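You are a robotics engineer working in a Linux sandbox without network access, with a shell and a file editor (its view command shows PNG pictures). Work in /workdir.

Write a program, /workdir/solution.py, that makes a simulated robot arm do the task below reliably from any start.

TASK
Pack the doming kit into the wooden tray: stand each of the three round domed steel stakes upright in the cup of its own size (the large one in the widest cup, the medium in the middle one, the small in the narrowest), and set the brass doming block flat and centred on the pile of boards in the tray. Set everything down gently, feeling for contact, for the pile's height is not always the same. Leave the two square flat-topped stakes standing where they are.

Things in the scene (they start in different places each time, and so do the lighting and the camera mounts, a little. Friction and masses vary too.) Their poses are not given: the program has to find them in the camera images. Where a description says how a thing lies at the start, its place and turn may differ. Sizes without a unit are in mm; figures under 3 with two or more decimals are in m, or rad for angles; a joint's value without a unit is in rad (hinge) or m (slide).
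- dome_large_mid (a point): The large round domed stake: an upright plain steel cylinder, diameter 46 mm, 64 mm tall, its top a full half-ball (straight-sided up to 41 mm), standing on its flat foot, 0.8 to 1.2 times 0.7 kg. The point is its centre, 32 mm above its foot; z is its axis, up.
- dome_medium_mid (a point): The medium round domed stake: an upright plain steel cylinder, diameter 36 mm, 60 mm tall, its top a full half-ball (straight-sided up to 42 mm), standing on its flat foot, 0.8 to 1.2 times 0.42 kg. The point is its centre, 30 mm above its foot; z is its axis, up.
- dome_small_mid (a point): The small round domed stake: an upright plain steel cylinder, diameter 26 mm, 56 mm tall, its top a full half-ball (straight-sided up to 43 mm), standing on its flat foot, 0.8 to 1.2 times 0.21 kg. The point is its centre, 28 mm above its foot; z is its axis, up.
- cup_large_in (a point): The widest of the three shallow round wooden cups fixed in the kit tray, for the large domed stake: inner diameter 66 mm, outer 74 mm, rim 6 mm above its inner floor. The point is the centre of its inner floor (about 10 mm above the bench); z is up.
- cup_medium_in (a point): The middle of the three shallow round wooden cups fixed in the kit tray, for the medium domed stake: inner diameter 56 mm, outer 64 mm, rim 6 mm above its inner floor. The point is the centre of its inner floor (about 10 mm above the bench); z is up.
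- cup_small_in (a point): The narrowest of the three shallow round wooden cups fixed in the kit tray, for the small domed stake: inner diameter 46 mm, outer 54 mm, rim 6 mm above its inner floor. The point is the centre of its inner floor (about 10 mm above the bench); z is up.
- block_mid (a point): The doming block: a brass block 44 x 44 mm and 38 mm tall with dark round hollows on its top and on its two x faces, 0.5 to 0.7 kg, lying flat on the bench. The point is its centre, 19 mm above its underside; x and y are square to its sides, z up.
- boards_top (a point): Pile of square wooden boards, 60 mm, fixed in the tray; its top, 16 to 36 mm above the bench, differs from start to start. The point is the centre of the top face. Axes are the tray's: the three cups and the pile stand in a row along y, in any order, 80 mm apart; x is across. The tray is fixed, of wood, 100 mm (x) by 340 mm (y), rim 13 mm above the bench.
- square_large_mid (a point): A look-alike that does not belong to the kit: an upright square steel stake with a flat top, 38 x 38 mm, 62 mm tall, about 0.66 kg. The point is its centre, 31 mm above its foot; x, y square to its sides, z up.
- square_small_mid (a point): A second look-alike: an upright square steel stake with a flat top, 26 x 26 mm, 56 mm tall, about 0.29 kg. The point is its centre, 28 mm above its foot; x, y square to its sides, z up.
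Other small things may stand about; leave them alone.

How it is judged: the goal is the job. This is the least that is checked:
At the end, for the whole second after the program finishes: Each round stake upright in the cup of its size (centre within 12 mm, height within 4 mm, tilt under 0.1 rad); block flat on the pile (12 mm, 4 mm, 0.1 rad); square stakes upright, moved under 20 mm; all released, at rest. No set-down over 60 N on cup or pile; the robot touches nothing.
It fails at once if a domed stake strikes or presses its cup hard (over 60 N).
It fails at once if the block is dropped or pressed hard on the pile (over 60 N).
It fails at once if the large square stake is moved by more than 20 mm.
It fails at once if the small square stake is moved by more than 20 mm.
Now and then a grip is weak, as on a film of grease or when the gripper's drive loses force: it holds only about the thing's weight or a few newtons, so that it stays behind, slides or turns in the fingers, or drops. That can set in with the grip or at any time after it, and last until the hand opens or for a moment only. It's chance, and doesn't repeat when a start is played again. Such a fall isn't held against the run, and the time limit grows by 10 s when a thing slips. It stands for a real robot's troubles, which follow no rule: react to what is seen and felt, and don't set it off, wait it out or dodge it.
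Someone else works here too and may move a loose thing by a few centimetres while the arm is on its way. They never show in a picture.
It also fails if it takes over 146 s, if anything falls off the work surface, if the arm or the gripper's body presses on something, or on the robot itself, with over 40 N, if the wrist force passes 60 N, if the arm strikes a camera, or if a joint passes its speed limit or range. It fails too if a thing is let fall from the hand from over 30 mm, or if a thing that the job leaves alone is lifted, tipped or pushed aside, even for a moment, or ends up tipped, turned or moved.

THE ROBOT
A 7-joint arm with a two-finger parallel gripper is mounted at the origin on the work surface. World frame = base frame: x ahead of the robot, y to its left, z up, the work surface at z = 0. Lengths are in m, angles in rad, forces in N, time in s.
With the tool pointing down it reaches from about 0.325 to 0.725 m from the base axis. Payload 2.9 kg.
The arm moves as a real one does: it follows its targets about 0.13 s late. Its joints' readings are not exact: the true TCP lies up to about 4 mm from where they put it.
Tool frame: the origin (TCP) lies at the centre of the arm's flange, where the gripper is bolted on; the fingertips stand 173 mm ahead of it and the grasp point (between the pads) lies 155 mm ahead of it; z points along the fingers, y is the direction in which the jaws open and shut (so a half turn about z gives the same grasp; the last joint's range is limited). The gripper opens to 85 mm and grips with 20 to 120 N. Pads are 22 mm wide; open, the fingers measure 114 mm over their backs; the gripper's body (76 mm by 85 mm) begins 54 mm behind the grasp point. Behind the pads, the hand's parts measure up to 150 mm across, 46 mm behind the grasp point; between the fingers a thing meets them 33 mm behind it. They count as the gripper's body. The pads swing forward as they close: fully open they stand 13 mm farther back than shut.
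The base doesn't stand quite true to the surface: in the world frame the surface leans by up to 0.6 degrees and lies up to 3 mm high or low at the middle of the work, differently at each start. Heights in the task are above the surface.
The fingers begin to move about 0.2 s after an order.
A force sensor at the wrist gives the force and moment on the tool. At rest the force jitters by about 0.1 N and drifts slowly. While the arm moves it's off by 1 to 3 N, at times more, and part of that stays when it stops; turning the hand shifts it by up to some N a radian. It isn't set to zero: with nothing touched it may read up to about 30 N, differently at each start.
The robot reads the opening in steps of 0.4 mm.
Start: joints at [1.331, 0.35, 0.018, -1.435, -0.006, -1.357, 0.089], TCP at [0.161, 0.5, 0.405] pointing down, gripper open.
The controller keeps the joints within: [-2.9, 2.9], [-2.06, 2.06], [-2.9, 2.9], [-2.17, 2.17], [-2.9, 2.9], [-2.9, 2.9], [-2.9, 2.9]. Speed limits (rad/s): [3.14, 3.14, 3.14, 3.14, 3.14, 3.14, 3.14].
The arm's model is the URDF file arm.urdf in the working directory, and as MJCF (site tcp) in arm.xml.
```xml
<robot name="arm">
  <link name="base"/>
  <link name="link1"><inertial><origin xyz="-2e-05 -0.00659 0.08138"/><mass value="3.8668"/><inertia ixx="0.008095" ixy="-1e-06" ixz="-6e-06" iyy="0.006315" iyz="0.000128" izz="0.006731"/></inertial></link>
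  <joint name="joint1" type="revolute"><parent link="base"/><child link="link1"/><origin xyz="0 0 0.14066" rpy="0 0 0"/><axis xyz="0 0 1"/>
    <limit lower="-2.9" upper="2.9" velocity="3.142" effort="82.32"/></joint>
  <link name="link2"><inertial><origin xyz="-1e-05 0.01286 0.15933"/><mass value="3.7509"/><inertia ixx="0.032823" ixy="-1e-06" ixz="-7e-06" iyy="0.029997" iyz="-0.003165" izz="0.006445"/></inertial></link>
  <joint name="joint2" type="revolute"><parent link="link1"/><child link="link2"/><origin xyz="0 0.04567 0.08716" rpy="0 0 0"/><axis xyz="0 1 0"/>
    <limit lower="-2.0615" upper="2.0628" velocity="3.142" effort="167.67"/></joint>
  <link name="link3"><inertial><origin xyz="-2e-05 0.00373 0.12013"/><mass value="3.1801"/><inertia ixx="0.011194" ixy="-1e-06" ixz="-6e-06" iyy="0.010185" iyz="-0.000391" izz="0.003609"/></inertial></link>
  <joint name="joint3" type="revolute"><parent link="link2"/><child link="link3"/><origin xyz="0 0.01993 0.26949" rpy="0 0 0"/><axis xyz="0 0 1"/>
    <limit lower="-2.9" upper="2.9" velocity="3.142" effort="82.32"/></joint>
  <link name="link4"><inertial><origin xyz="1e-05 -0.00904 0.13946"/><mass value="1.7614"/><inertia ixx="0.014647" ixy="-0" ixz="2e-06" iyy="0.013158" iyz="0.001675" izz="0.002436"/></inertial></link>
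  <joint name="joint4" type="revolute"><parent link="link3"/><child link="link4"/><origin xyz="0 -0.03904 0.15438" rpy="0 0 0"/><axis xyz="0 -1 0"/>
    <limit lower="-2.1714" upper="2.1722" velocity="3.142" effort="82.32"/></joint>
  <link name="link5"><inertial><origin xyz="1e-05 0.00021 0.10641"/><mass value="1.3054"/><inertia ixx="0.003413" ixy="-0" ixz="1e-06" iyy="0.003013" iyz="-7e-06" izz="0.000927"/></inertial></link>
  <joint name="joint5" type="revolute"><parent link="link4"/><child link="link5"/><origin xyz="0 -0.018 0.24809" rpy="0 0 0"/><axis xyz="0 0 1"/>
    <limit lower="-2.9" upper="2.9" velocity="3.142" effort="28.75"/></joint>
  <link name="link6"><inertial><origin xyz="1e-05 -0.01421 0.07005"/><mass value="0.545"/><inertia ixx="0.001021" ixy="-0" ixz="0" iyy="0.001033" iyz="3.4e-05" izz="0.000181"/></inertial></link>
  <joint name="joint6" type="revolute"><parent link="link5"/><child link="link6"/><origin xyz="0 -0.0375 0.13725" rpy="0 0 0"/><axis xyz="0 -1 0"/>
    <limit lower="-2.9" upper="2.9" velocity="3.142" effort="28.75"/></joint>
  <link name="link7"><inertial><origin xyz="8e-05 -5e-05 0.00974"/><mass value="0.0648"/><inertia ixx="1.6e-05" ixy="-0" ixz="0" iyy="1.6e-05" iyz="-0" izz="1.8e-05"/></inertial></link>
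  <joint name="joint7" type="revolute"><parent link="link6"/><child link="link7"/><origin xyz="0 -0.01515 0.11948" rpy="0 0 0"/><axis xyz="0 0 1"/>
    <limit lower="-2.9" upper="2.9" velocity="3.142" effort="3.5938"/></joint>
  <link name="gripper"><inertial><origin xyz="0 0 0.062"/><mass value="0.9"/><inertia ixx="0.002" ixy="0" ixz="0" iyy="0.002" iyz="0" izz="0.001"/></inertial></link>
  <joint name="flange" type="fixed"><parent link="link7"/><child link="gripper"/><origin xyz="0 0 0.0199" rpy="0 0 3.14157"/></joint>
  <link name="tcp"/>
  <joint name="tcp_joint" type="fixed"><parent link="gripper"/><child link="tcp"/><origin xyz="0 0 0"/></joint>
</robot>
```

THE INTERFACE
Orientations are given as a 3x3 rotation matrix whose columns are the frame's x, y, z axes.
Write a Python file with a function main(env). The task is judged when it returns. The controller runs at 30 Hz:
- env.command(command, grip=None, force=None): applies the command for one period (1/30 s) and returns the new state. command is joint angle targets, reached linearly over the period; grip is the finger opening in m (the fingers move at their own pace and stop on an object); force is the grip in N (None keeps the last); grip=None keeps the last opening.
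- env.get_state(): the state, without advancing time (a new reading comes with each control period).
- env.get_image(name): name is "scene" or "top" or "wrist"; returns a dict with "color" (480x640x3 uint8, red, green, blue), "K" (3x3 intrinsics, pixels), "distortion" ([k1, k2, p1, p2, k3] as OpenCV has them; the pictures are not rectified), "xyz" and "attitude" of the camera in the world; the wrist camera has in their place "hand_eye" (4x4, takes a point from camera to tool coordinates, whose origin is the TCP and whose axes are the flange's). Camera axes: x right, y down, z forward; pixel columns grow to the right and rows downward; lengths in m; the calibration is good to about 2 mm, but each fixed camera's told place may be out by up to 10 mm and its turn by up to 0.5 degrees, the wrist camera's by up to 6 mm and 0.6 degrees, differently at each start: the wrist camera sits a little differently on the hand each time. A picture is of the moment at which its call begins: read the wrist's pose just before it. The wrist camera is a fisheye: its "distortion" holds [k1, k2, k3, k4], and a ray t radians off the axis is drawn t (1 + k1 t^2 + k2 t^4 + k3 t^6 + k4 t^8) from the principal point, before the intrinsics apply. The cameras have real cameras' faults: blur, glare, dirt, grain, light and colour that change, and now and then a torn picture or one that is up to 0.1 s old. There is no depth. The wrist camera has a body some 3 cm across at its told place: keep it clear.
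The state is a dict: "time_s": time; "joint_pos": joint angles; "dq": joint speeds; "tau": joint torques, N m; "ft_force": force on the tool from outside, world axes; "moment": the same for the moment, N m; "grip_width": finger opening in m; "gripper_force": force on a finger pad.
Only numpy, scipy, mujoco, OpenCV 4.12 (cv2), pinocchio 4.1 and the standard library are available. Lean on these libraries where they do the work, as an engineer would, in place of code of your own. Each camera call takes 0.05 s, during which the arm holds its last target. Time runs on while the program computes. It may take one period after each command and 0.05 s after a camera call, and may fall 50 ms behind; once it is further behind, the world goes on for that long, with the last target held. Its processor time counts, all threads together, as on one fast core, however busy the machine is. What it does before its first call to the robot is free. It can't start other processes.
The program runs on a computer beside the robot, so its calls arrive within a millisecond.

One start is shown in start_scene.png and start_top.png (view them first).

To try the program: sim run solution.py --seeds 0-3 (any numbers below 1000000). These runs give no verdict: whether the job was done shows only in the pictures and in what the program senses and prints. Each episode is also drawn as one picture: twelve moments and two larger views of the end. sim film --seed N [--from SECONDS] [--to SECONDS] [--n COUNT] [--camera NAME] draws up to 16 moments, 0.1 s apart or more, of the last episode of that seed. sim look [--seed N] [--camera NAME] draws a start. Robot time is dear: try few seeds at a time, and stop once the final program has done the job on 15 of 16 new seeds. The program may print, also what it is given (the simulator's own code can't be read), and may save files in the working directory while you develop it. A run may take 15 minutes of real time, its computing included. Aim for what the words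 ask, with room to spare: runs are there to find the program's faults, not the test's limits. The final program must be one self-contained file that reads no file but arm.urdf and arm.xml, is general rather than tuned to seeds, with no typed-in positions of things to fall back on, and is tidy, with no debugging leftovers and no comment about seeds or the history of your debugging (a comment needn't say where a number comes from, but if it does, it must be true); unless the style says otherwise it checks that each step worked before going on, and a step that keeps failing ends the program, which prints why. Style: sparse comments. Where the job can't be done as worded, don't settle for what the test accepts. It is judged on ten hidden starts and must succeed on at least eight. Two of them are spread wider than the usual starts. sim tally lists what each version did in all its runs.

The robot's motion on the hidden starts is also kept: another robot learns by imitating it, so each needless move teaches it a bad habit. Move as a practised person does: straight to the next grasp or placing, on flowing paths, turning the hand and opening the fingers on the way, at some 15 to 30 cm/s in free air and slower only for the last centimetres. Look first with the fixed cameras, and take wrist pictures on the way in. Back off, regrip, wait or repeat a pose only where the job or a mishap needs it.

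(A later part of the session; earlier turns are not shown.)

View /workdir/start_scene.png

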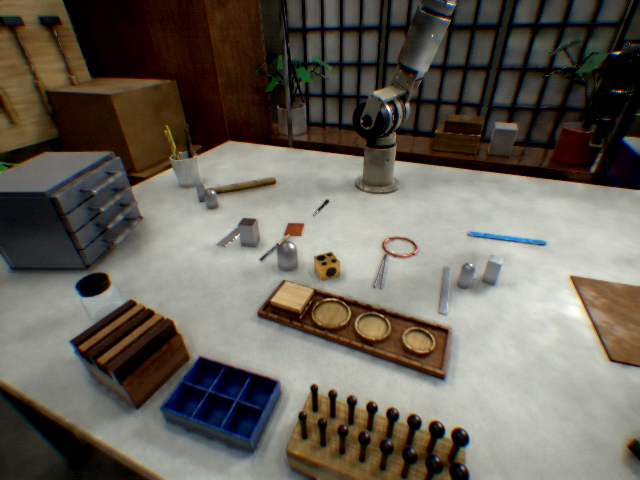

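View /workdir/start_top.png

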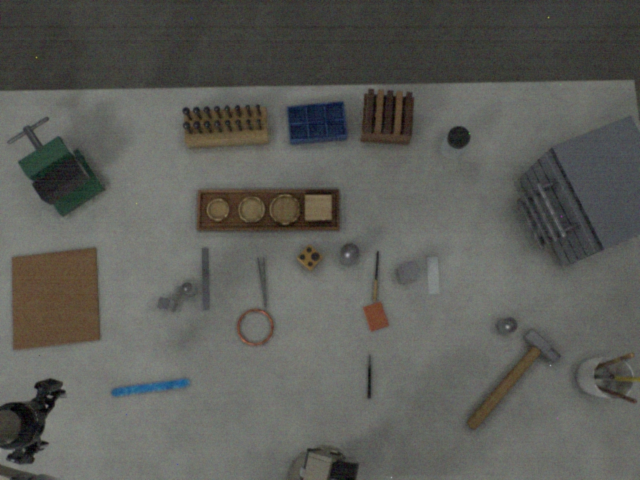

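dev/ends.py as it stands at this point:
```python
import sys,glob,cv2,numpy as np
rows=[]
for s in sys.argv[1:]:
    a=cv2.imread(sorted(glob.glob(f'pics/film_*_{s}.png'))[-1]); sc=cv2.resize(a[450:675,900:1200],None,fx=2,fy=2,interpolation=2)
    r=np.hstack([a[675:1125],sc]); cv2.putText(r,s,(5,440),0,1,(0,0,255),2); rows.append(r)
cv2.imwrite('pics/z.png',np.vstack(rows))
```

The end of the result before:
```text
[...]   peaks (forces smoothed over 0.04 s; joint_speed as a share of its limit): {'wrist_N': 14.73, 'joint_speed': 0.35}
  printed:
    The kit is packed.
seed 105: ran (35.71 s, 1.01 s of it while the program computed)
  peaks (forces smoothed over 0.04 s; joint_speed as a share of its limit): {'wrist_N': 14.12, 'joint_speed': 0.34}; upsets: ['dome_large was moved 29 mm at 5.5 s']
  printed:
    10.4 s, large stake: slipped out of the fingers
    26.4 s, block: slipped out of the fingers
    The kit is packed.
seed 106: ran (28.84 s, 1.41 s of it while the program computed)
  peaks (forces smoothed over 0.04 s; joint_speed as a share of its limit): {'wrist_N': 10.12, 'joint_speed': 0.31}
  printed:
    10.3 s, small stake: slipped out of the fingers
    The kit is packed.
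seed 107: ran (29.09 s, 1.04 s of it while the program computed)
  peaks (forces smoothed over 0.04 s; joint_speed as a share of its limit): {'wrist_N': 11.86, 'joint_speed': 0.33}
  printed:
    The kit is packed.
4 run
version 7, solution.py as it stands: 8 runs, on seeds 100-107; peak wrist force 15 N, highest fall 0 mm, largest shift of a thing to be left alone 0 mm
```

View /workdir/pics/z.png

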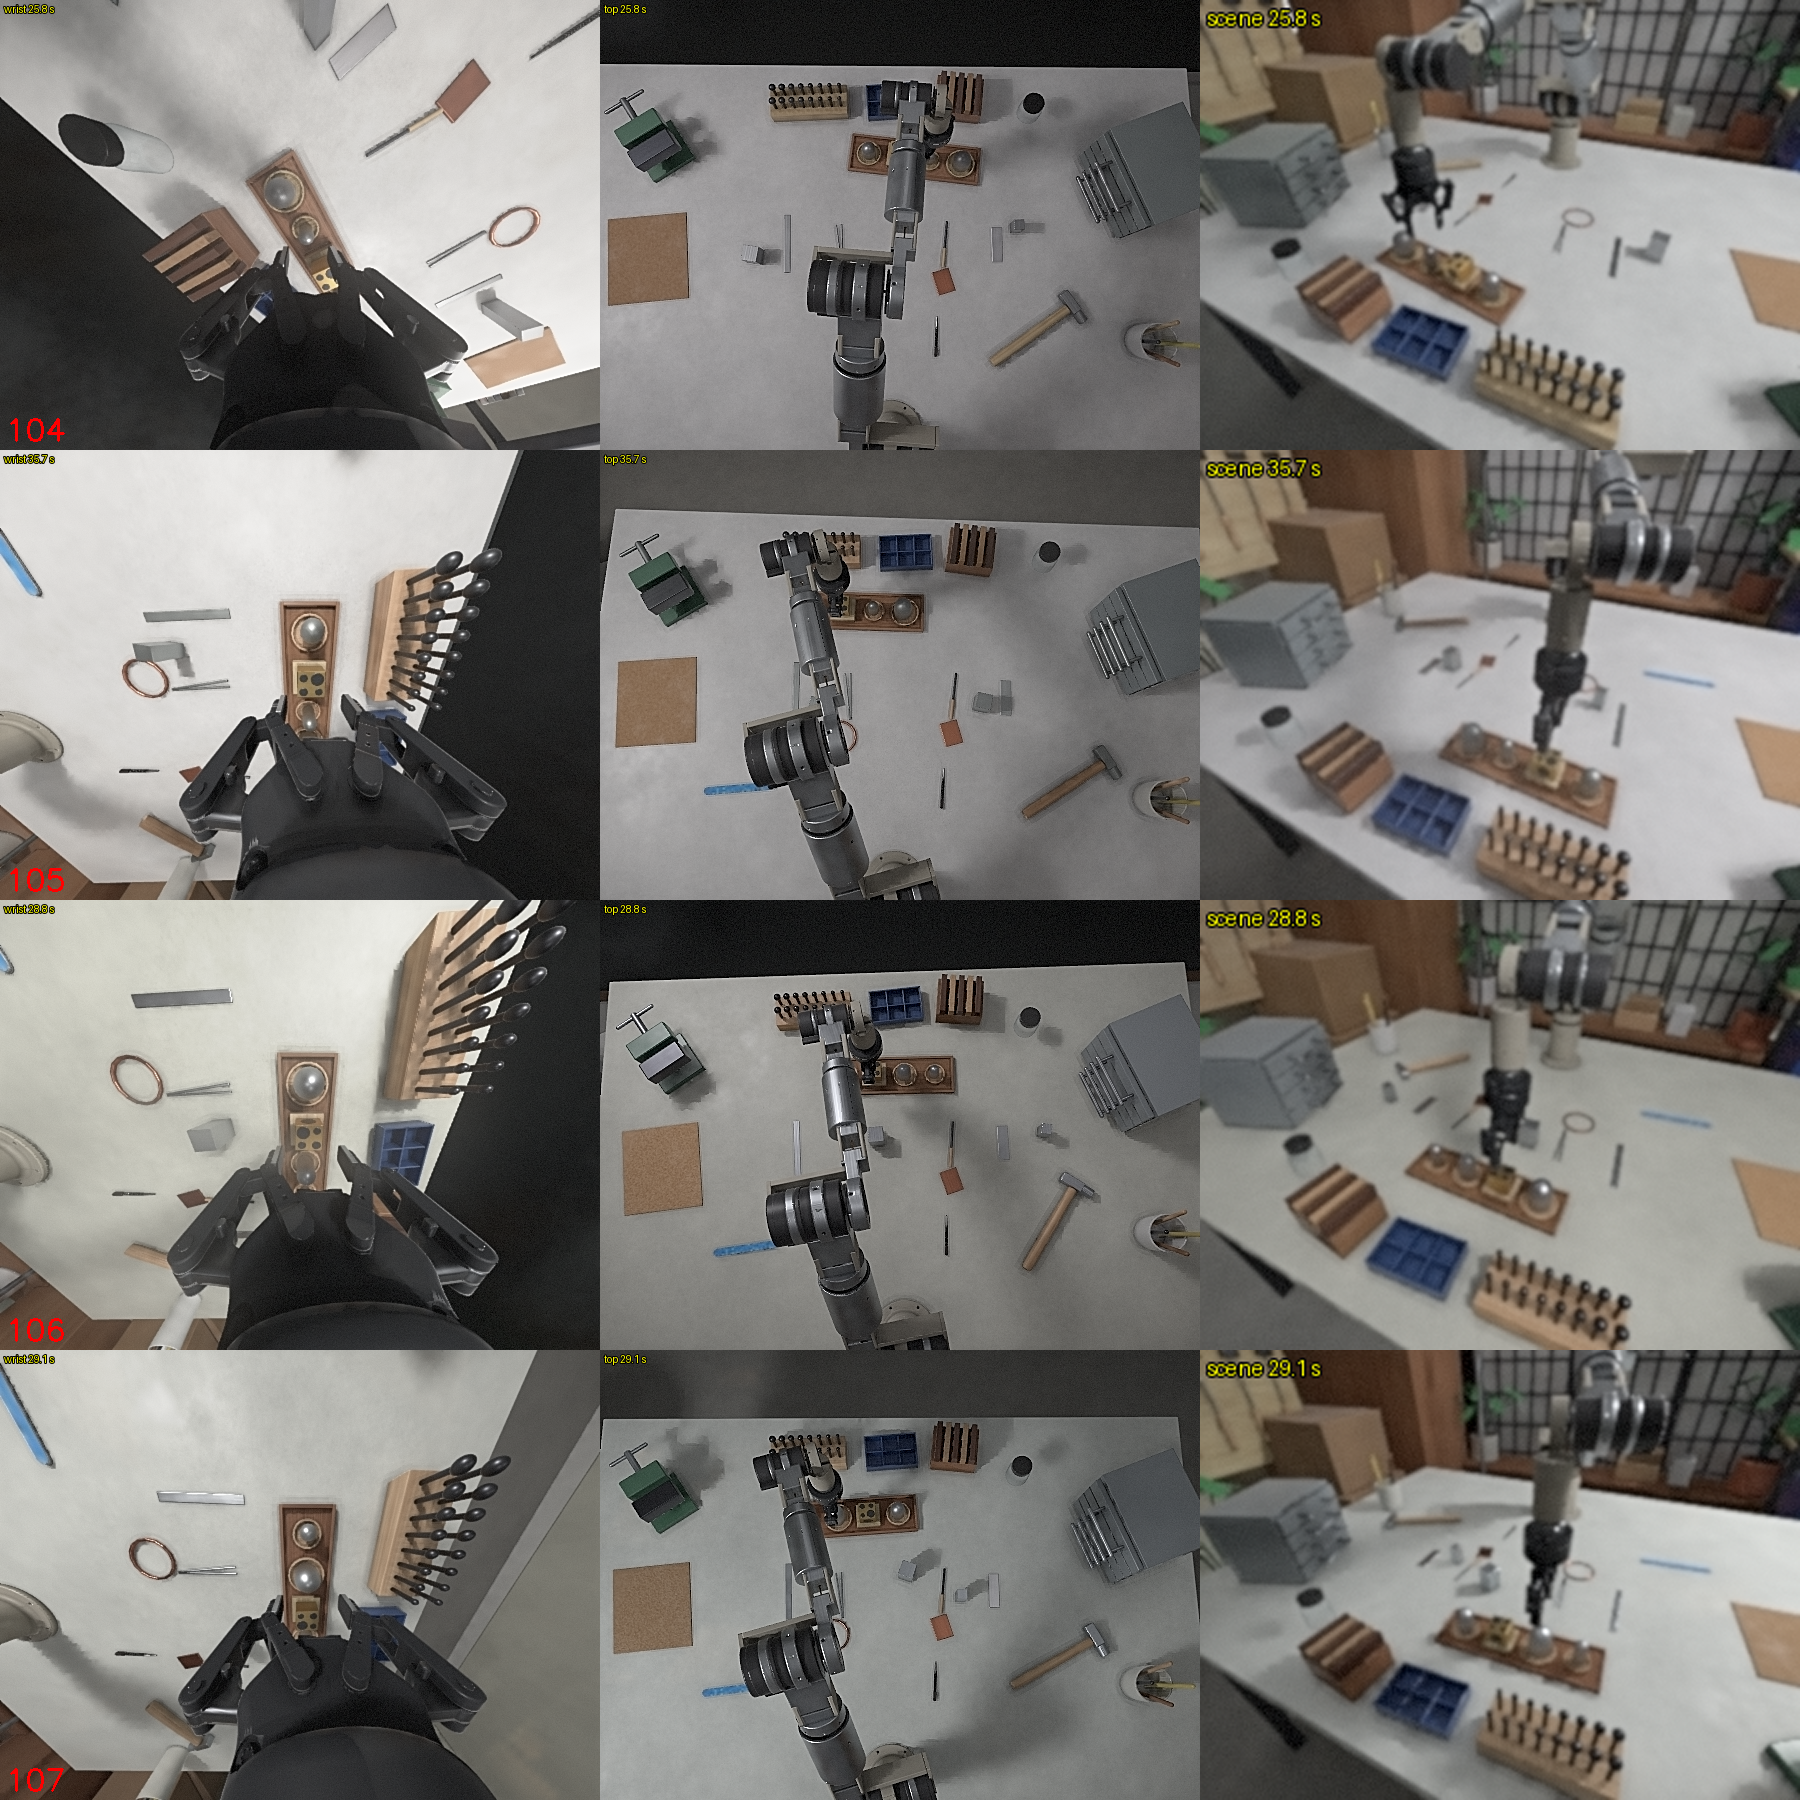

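```bash
cd /workdir && for a in "106 9.5 10.55" "105 9.6 10.65" "105 25.6 26.65" "101 15.1 16.15" "101 24.2 25.25"; do set -- $a; sim film --seed $1 --from $2 --to $3 --n 8 --camera wrist; done | awk '{print $2}' > /tmp/f.txt; cat /tmp/f.txt; python -c "
import cv2,numpy as np
L=[cv2.imread(f.strip()) for f in open('/tmp/f.txt')]; print([a.shape for a in L])
rows=[]
for a in L:
    h=a.shape[0]//2; rows.append(np.hstack([a[:h],a[h:2*h]]))
cv2.imwrite('pics/z.png',np.vstack(rows))"
```

View /workdir/pics/z.png

```text
/workdir/pics/part_3_106.png
/workdir/pics/part_4_105.png
/workdir/pics/part_5_105.png
/workdir/pics/part_6_101.png
/workdir/pics/part_7_101.png
[(900, 1200, 3), (900, 1200, 3), (900, 1200, 3), (900, 1200, 3), (900, 1200, 3)]
```

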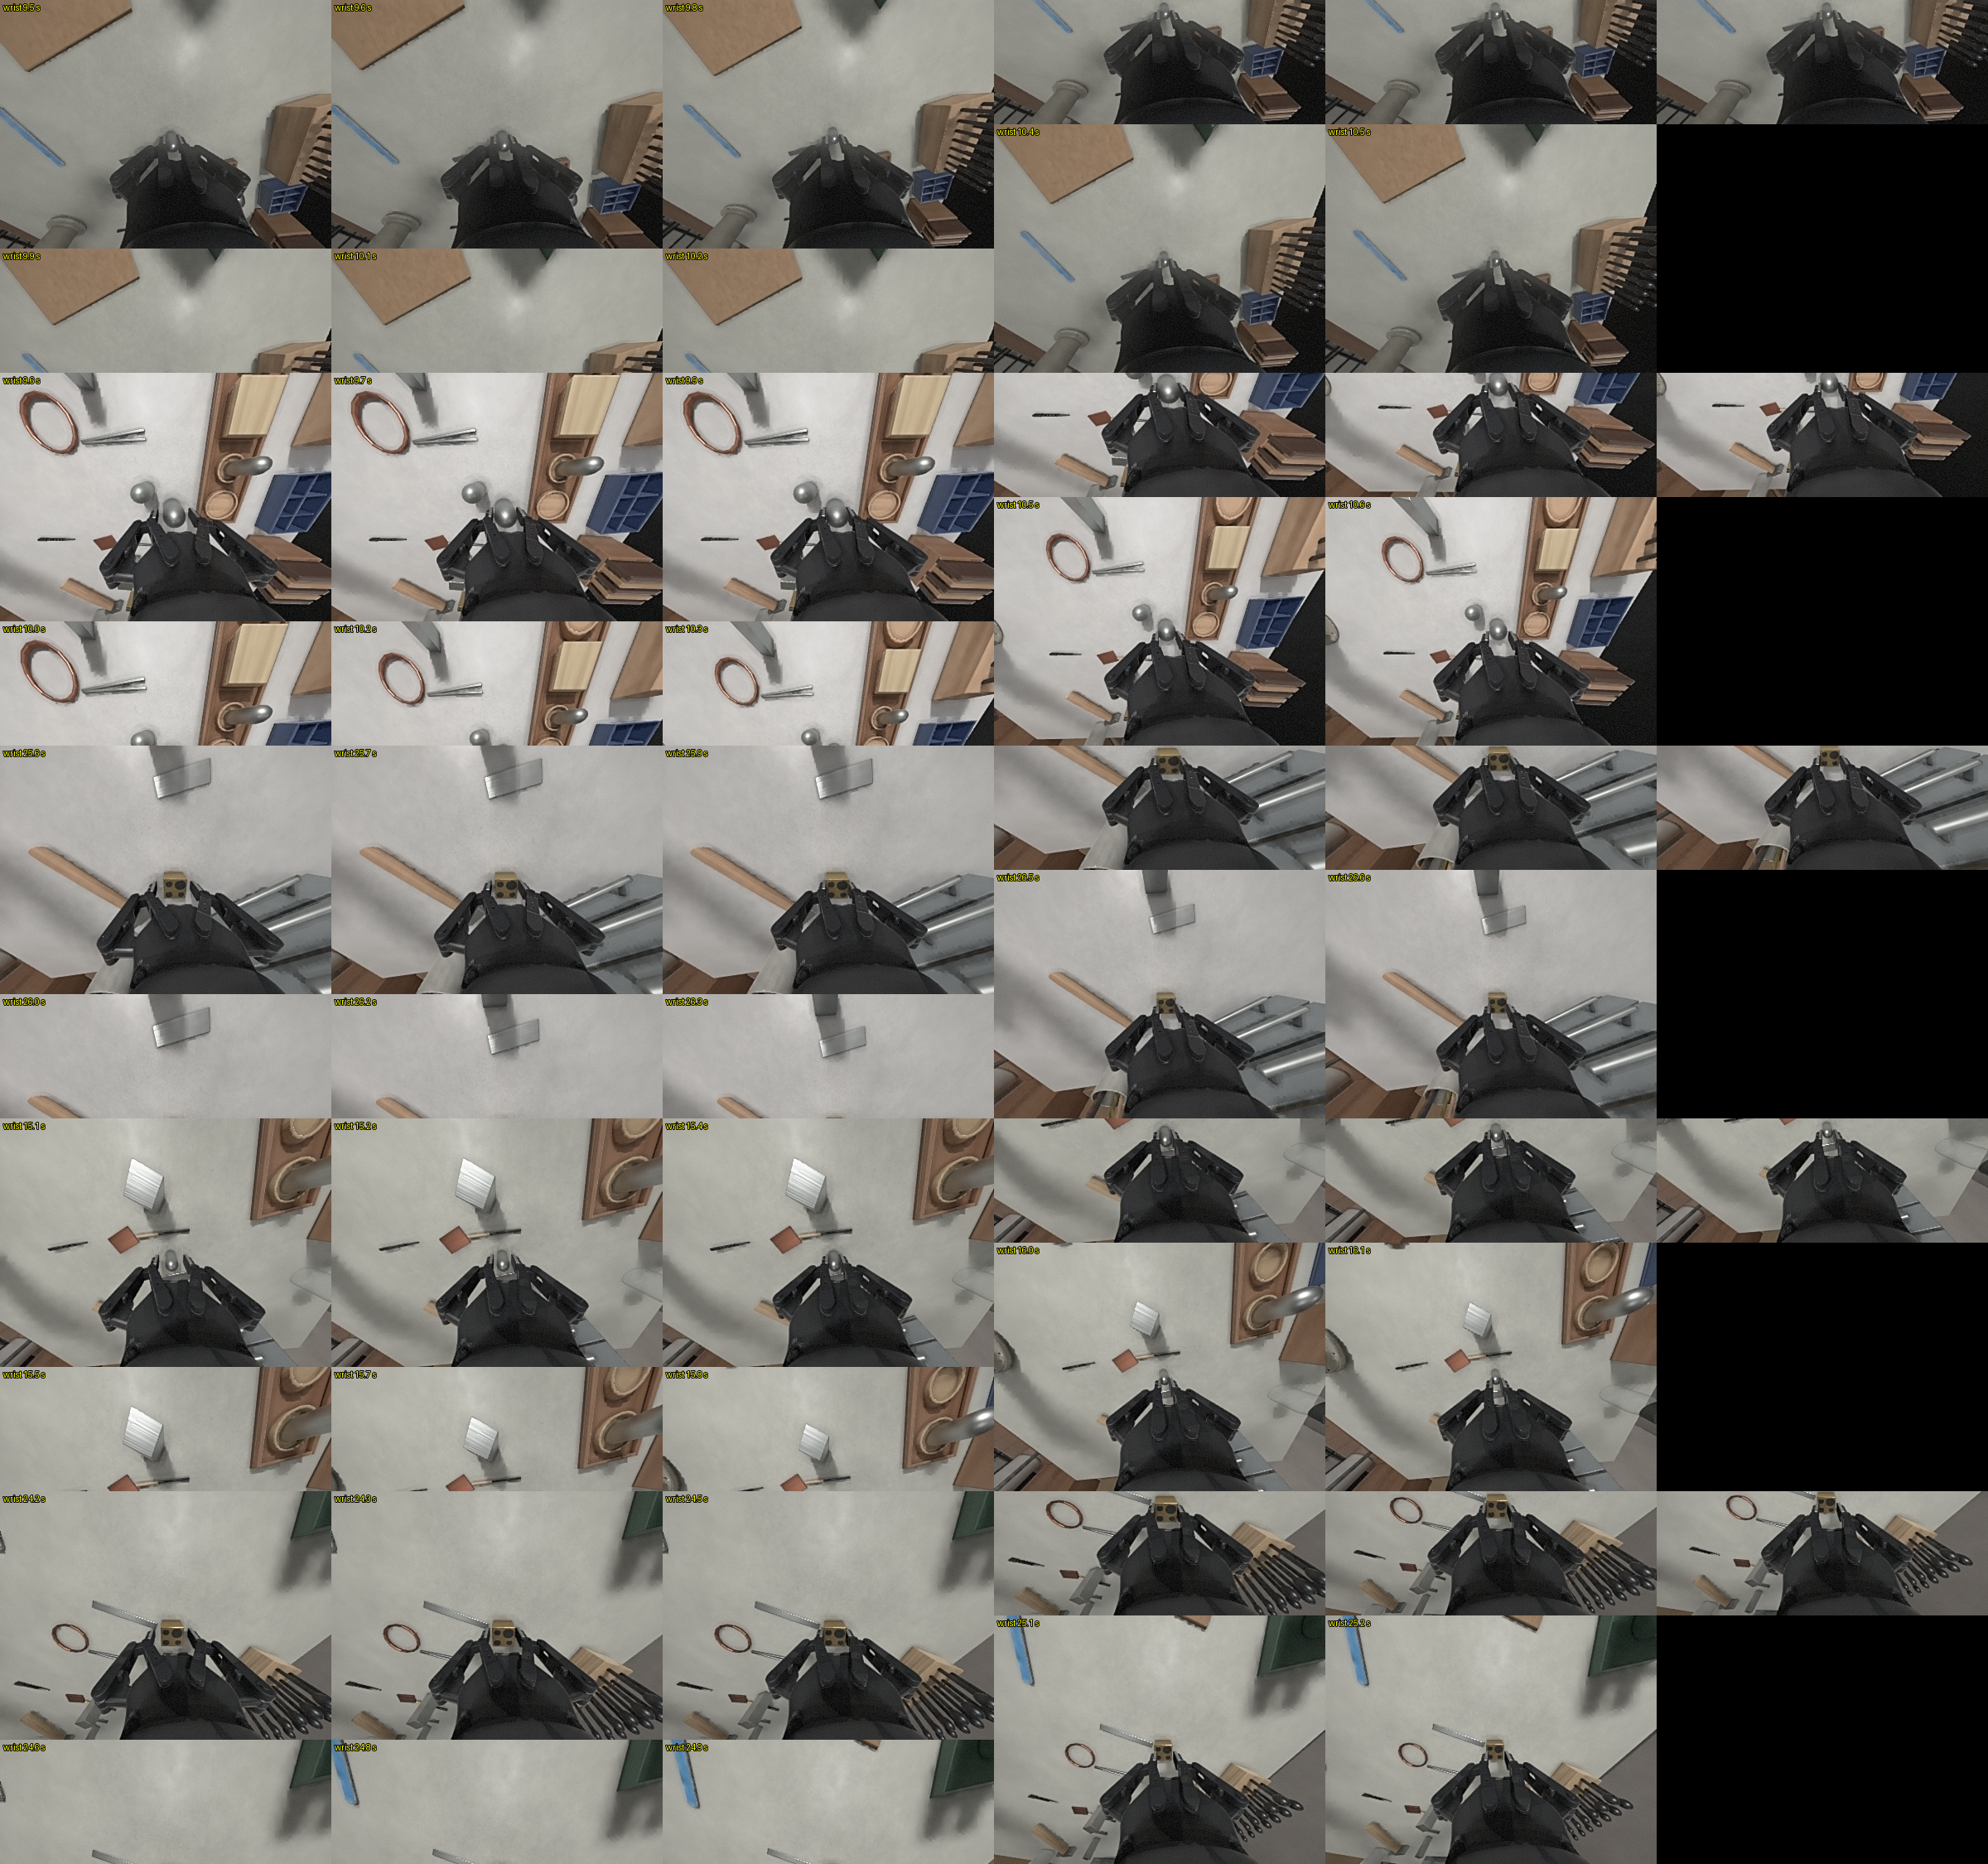

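```bash
cd /workdir && sim run solution.py --seeds 108-111 | grep -v drawn; sim tally | tail -1; python dev/ends.py 108 109 110 111
```

View /workdir/pics/z.png

```text
seed 108: ran (25.07 s, 0.66 s of it while the program computed)
  peaks (forces smoothed over 0.04 s; joint_speed as a share of its limit): {'wrist_N': 12.75, 'joint_speed': 0.45}; upsets: ['dome_large was moved 27 mm at 4.2 s']
  printed:
    The kit is packed.
seed 109: ran (27.12 s, 0.62 s of it while the program computed)
  peaks (forces smoothed over 0.04 s; joint_speed as a share of its limit): {'wrist_N': 9.51, 'joint_speed': 0.4}
  printed:
    The kit is packed.
seed 110: ran (25.49 s, 0.64 s of it while the program computed)
  peaks (forces smoothed over 0.04 s; joint_speed as a share of its limit): {'wrist_N': 12.45, 'joint_speed': 0.42}
  printed:
    The kit is packed.
seed 111: ran (31.3 s, 1.02 s of it while the program computed)
  peaks (forces smoothed over 0.04 s; joint_speed as a share of its limit): {'wrist_N': 12.69, 'joint_speed': 0.39}
  printed:
    4.6 s, small stake: slipped out of the fingers
    The kit is packed.
4 run
version 7, solution.py as it stands: 12 runs, on seeds 100-111; peak wrist force 15 N, highest fall 0 mm, largest shift of a thing to be left alone 0 mm
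```

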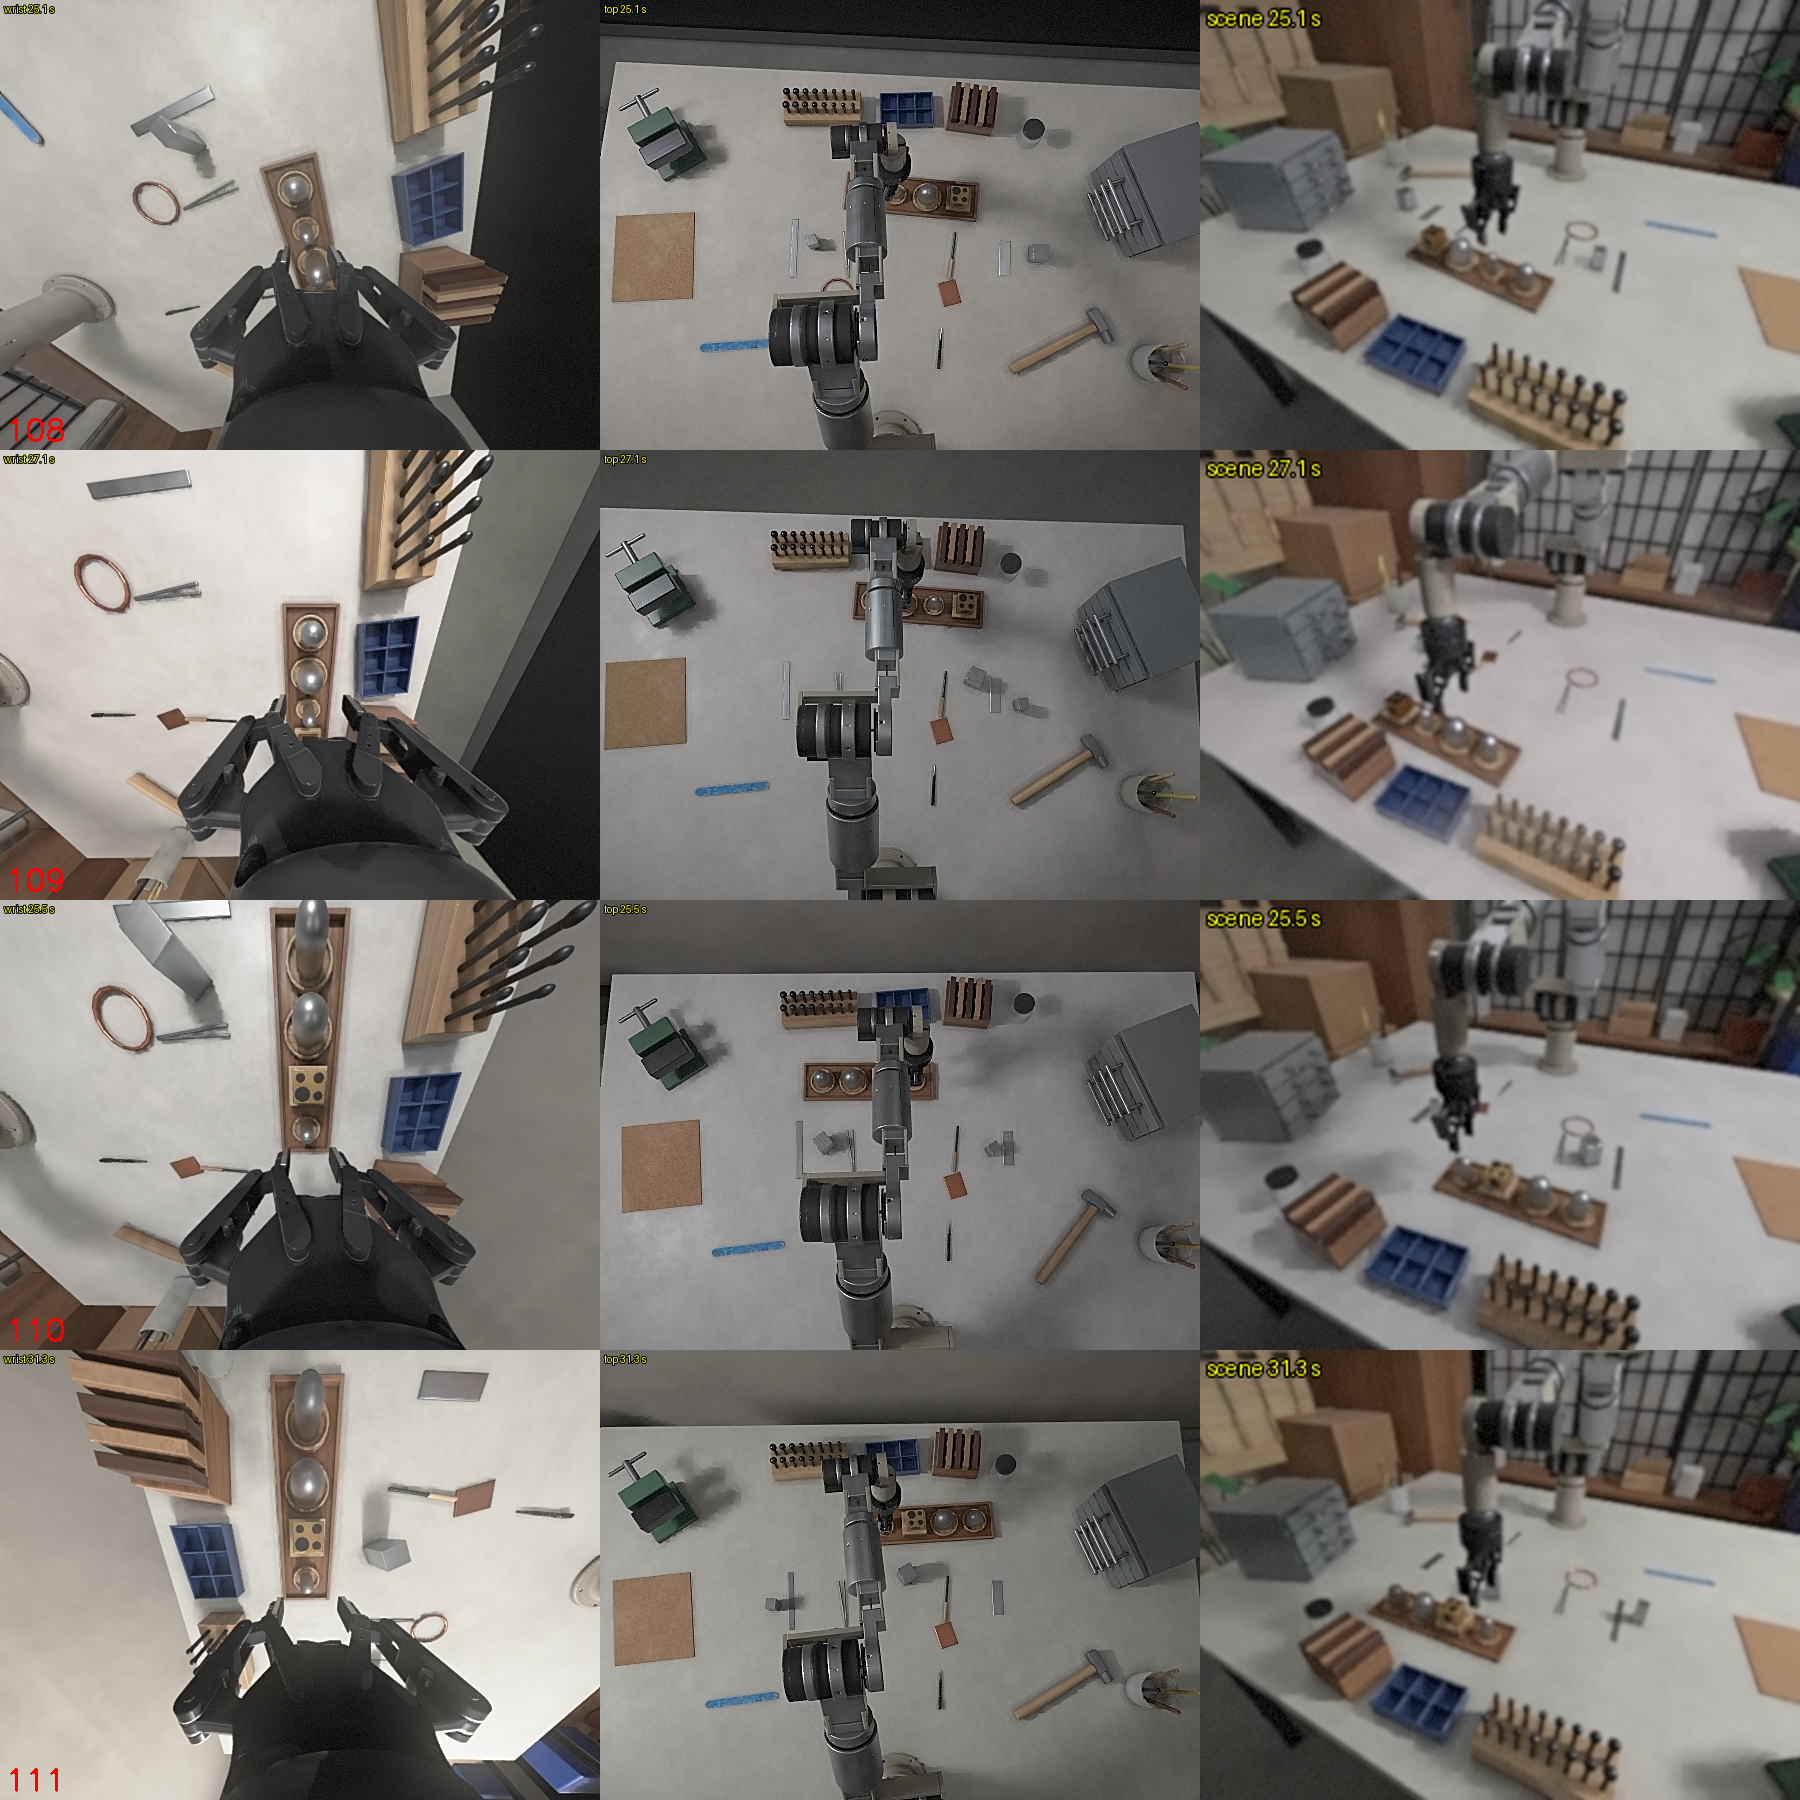

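```bash
cd /workdir && sim run solution.py --seeds 112-115 | grep -v drawn; sim tally | tail -1; python dev/ends.py 112 113 114 115; grep -nE "print\(|open\(|seed|#" solution.py; python - <<'E'
import re,collections
s=open('/workdir/solution.py').read(); c=collections.Counter(re.findall(r'\w+',s))
print('unused:',[n for n in re.findall(r'def (\w+)',s)+re.findall(r'\b[A-Z_]{3,}\b',s) if c[n]<2], len(s.splitlines()))
E
```

View /workdir/pics/z.png

```text
seed 112: ran (25.66 s, 0.76 s of it while the program computed)
  peaks (forces smoothed over 0.04 s; joint_speed as a share of its limit): {'wrist_N': 11.31, 'joint_speed': 0.34}
  printed:
    The kit is packed.
seed 113: ran (26.77 s, 0.93 s of it while the program computed)
  peaks (forces smoothed over 0.04 s; joint_speed as a share of its limit): {'wrist_N': 13.27, 'joint_speed': 0.34}
  printed:
    The kit is packed.
seed 114: ran (27.95 s, 0.73 s of it while the program computed)
  peaks (forces smoothed over 0.04 s; joint_speed as a share of its limit): {'wrist_N': 9.56, 'joint_speed': 0.22}
  printed:
    15.4 s, block: slipped out of the fingers
    The kit is packed.
seed 115: ran (26.37 s, 0.77 s of it while the program computed)
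  peaks (forces smoothed over 0.04 s; joint_speed as a share of its limit): {'wrist_N': 13.27, 'joint_speed': 0.46}
  printed:
    The kit is packed.
4 run
version 7, solution.py as it stands: 16 runs, on seeds 100-115; peak wrist force 15 N, highest fall 0 mm, largest shift of a thing to be left alone 0 mm
426:        # From above, a lying stake may be lighter than its shadow, and metal on wood differs mainly in colour.
452:        # The wrist camera reads its rows one after another while it moves.
462:        # Blur and shadow swell or shift a whole outline a little.
474:        # Six more entries hold this picture's own pose error, mostly from its unknown age.
655:        # An old picture shows things displaced against the camera's motion: such a move must be seen twice.
788:    # Swing round the base where the straight way would pass too near it.
810:        # One swell of speed per move: no spurt between an end and the bend next to it.
937:            # The target stands still during a picture: run half of that time ahead, and catch up after.
1049:        # Reach as far past the stake's axis as the bench below and the dome behind allow.
1171:        # Not ordered shut, so that fingers which lose the thing do not ride up and press on its dome.
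1177:            # Closing pads swing forward and drag sideways: give way to what they meet.
1405:        print(f"{self.arm.time:.1f} s, {mishap}")
1430:        print("The kit is packed.")
1432:        print(f"Stopped: {reason}.")
unused: ['__post_init__', 'main', 'INTER_LINEAR', 'TCP', 'TM_CCORR', 'LOCAL_WORLD_ALIGNED', 'LOCAL'] 1432
```

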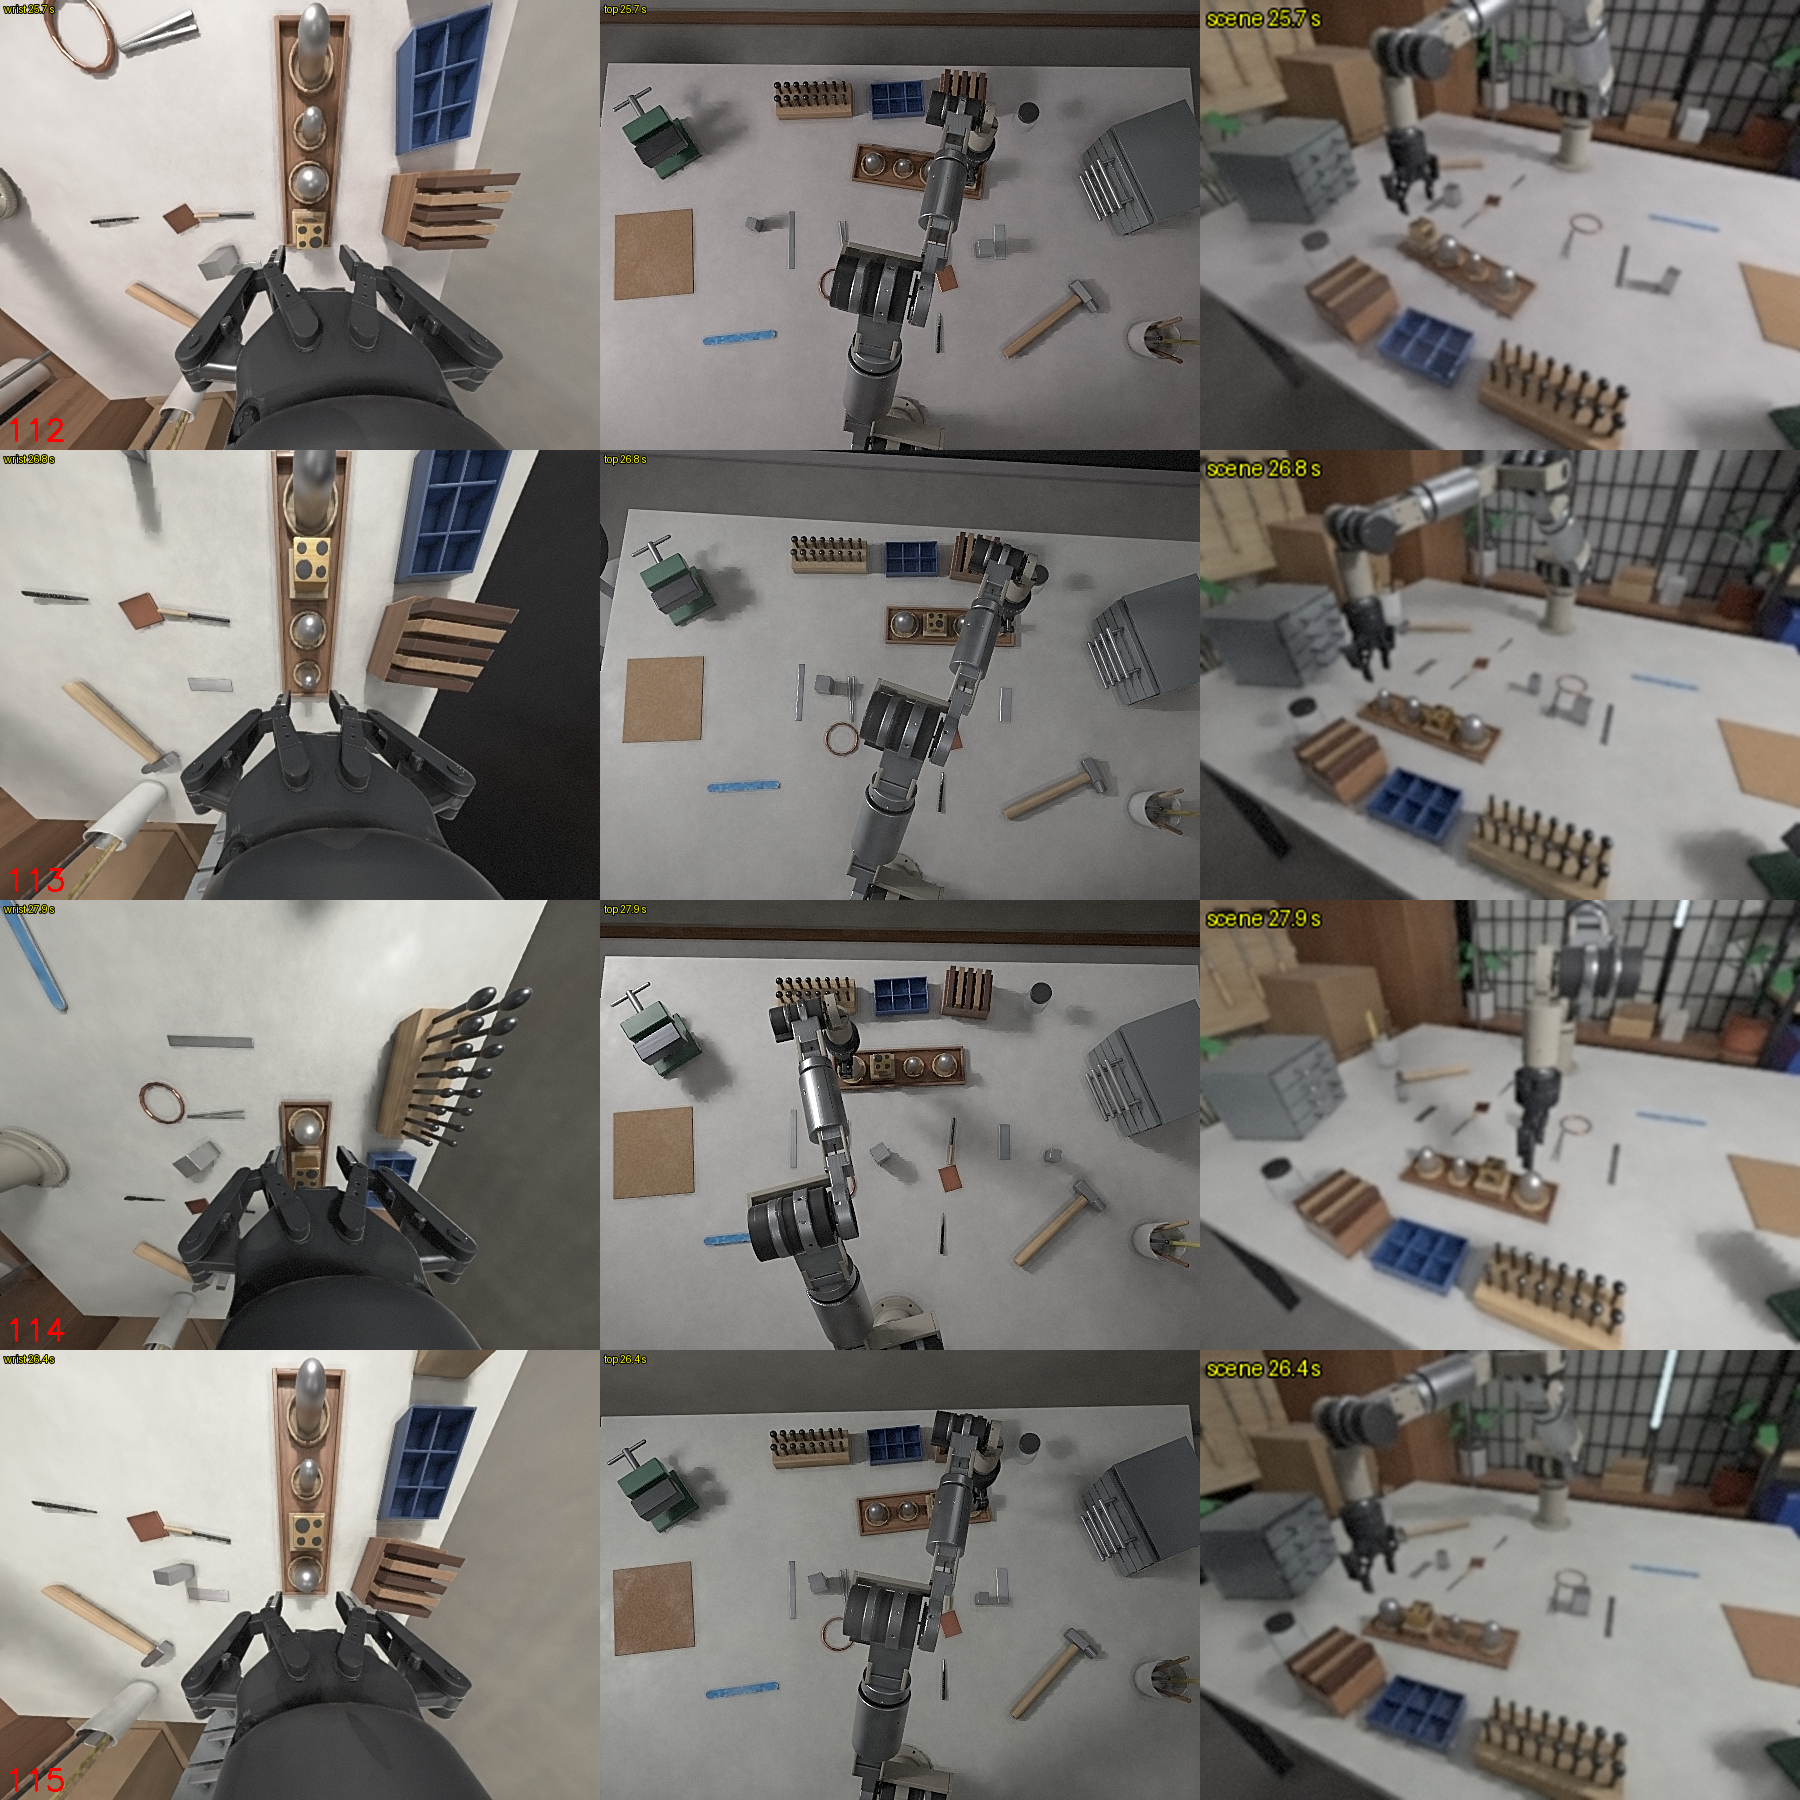

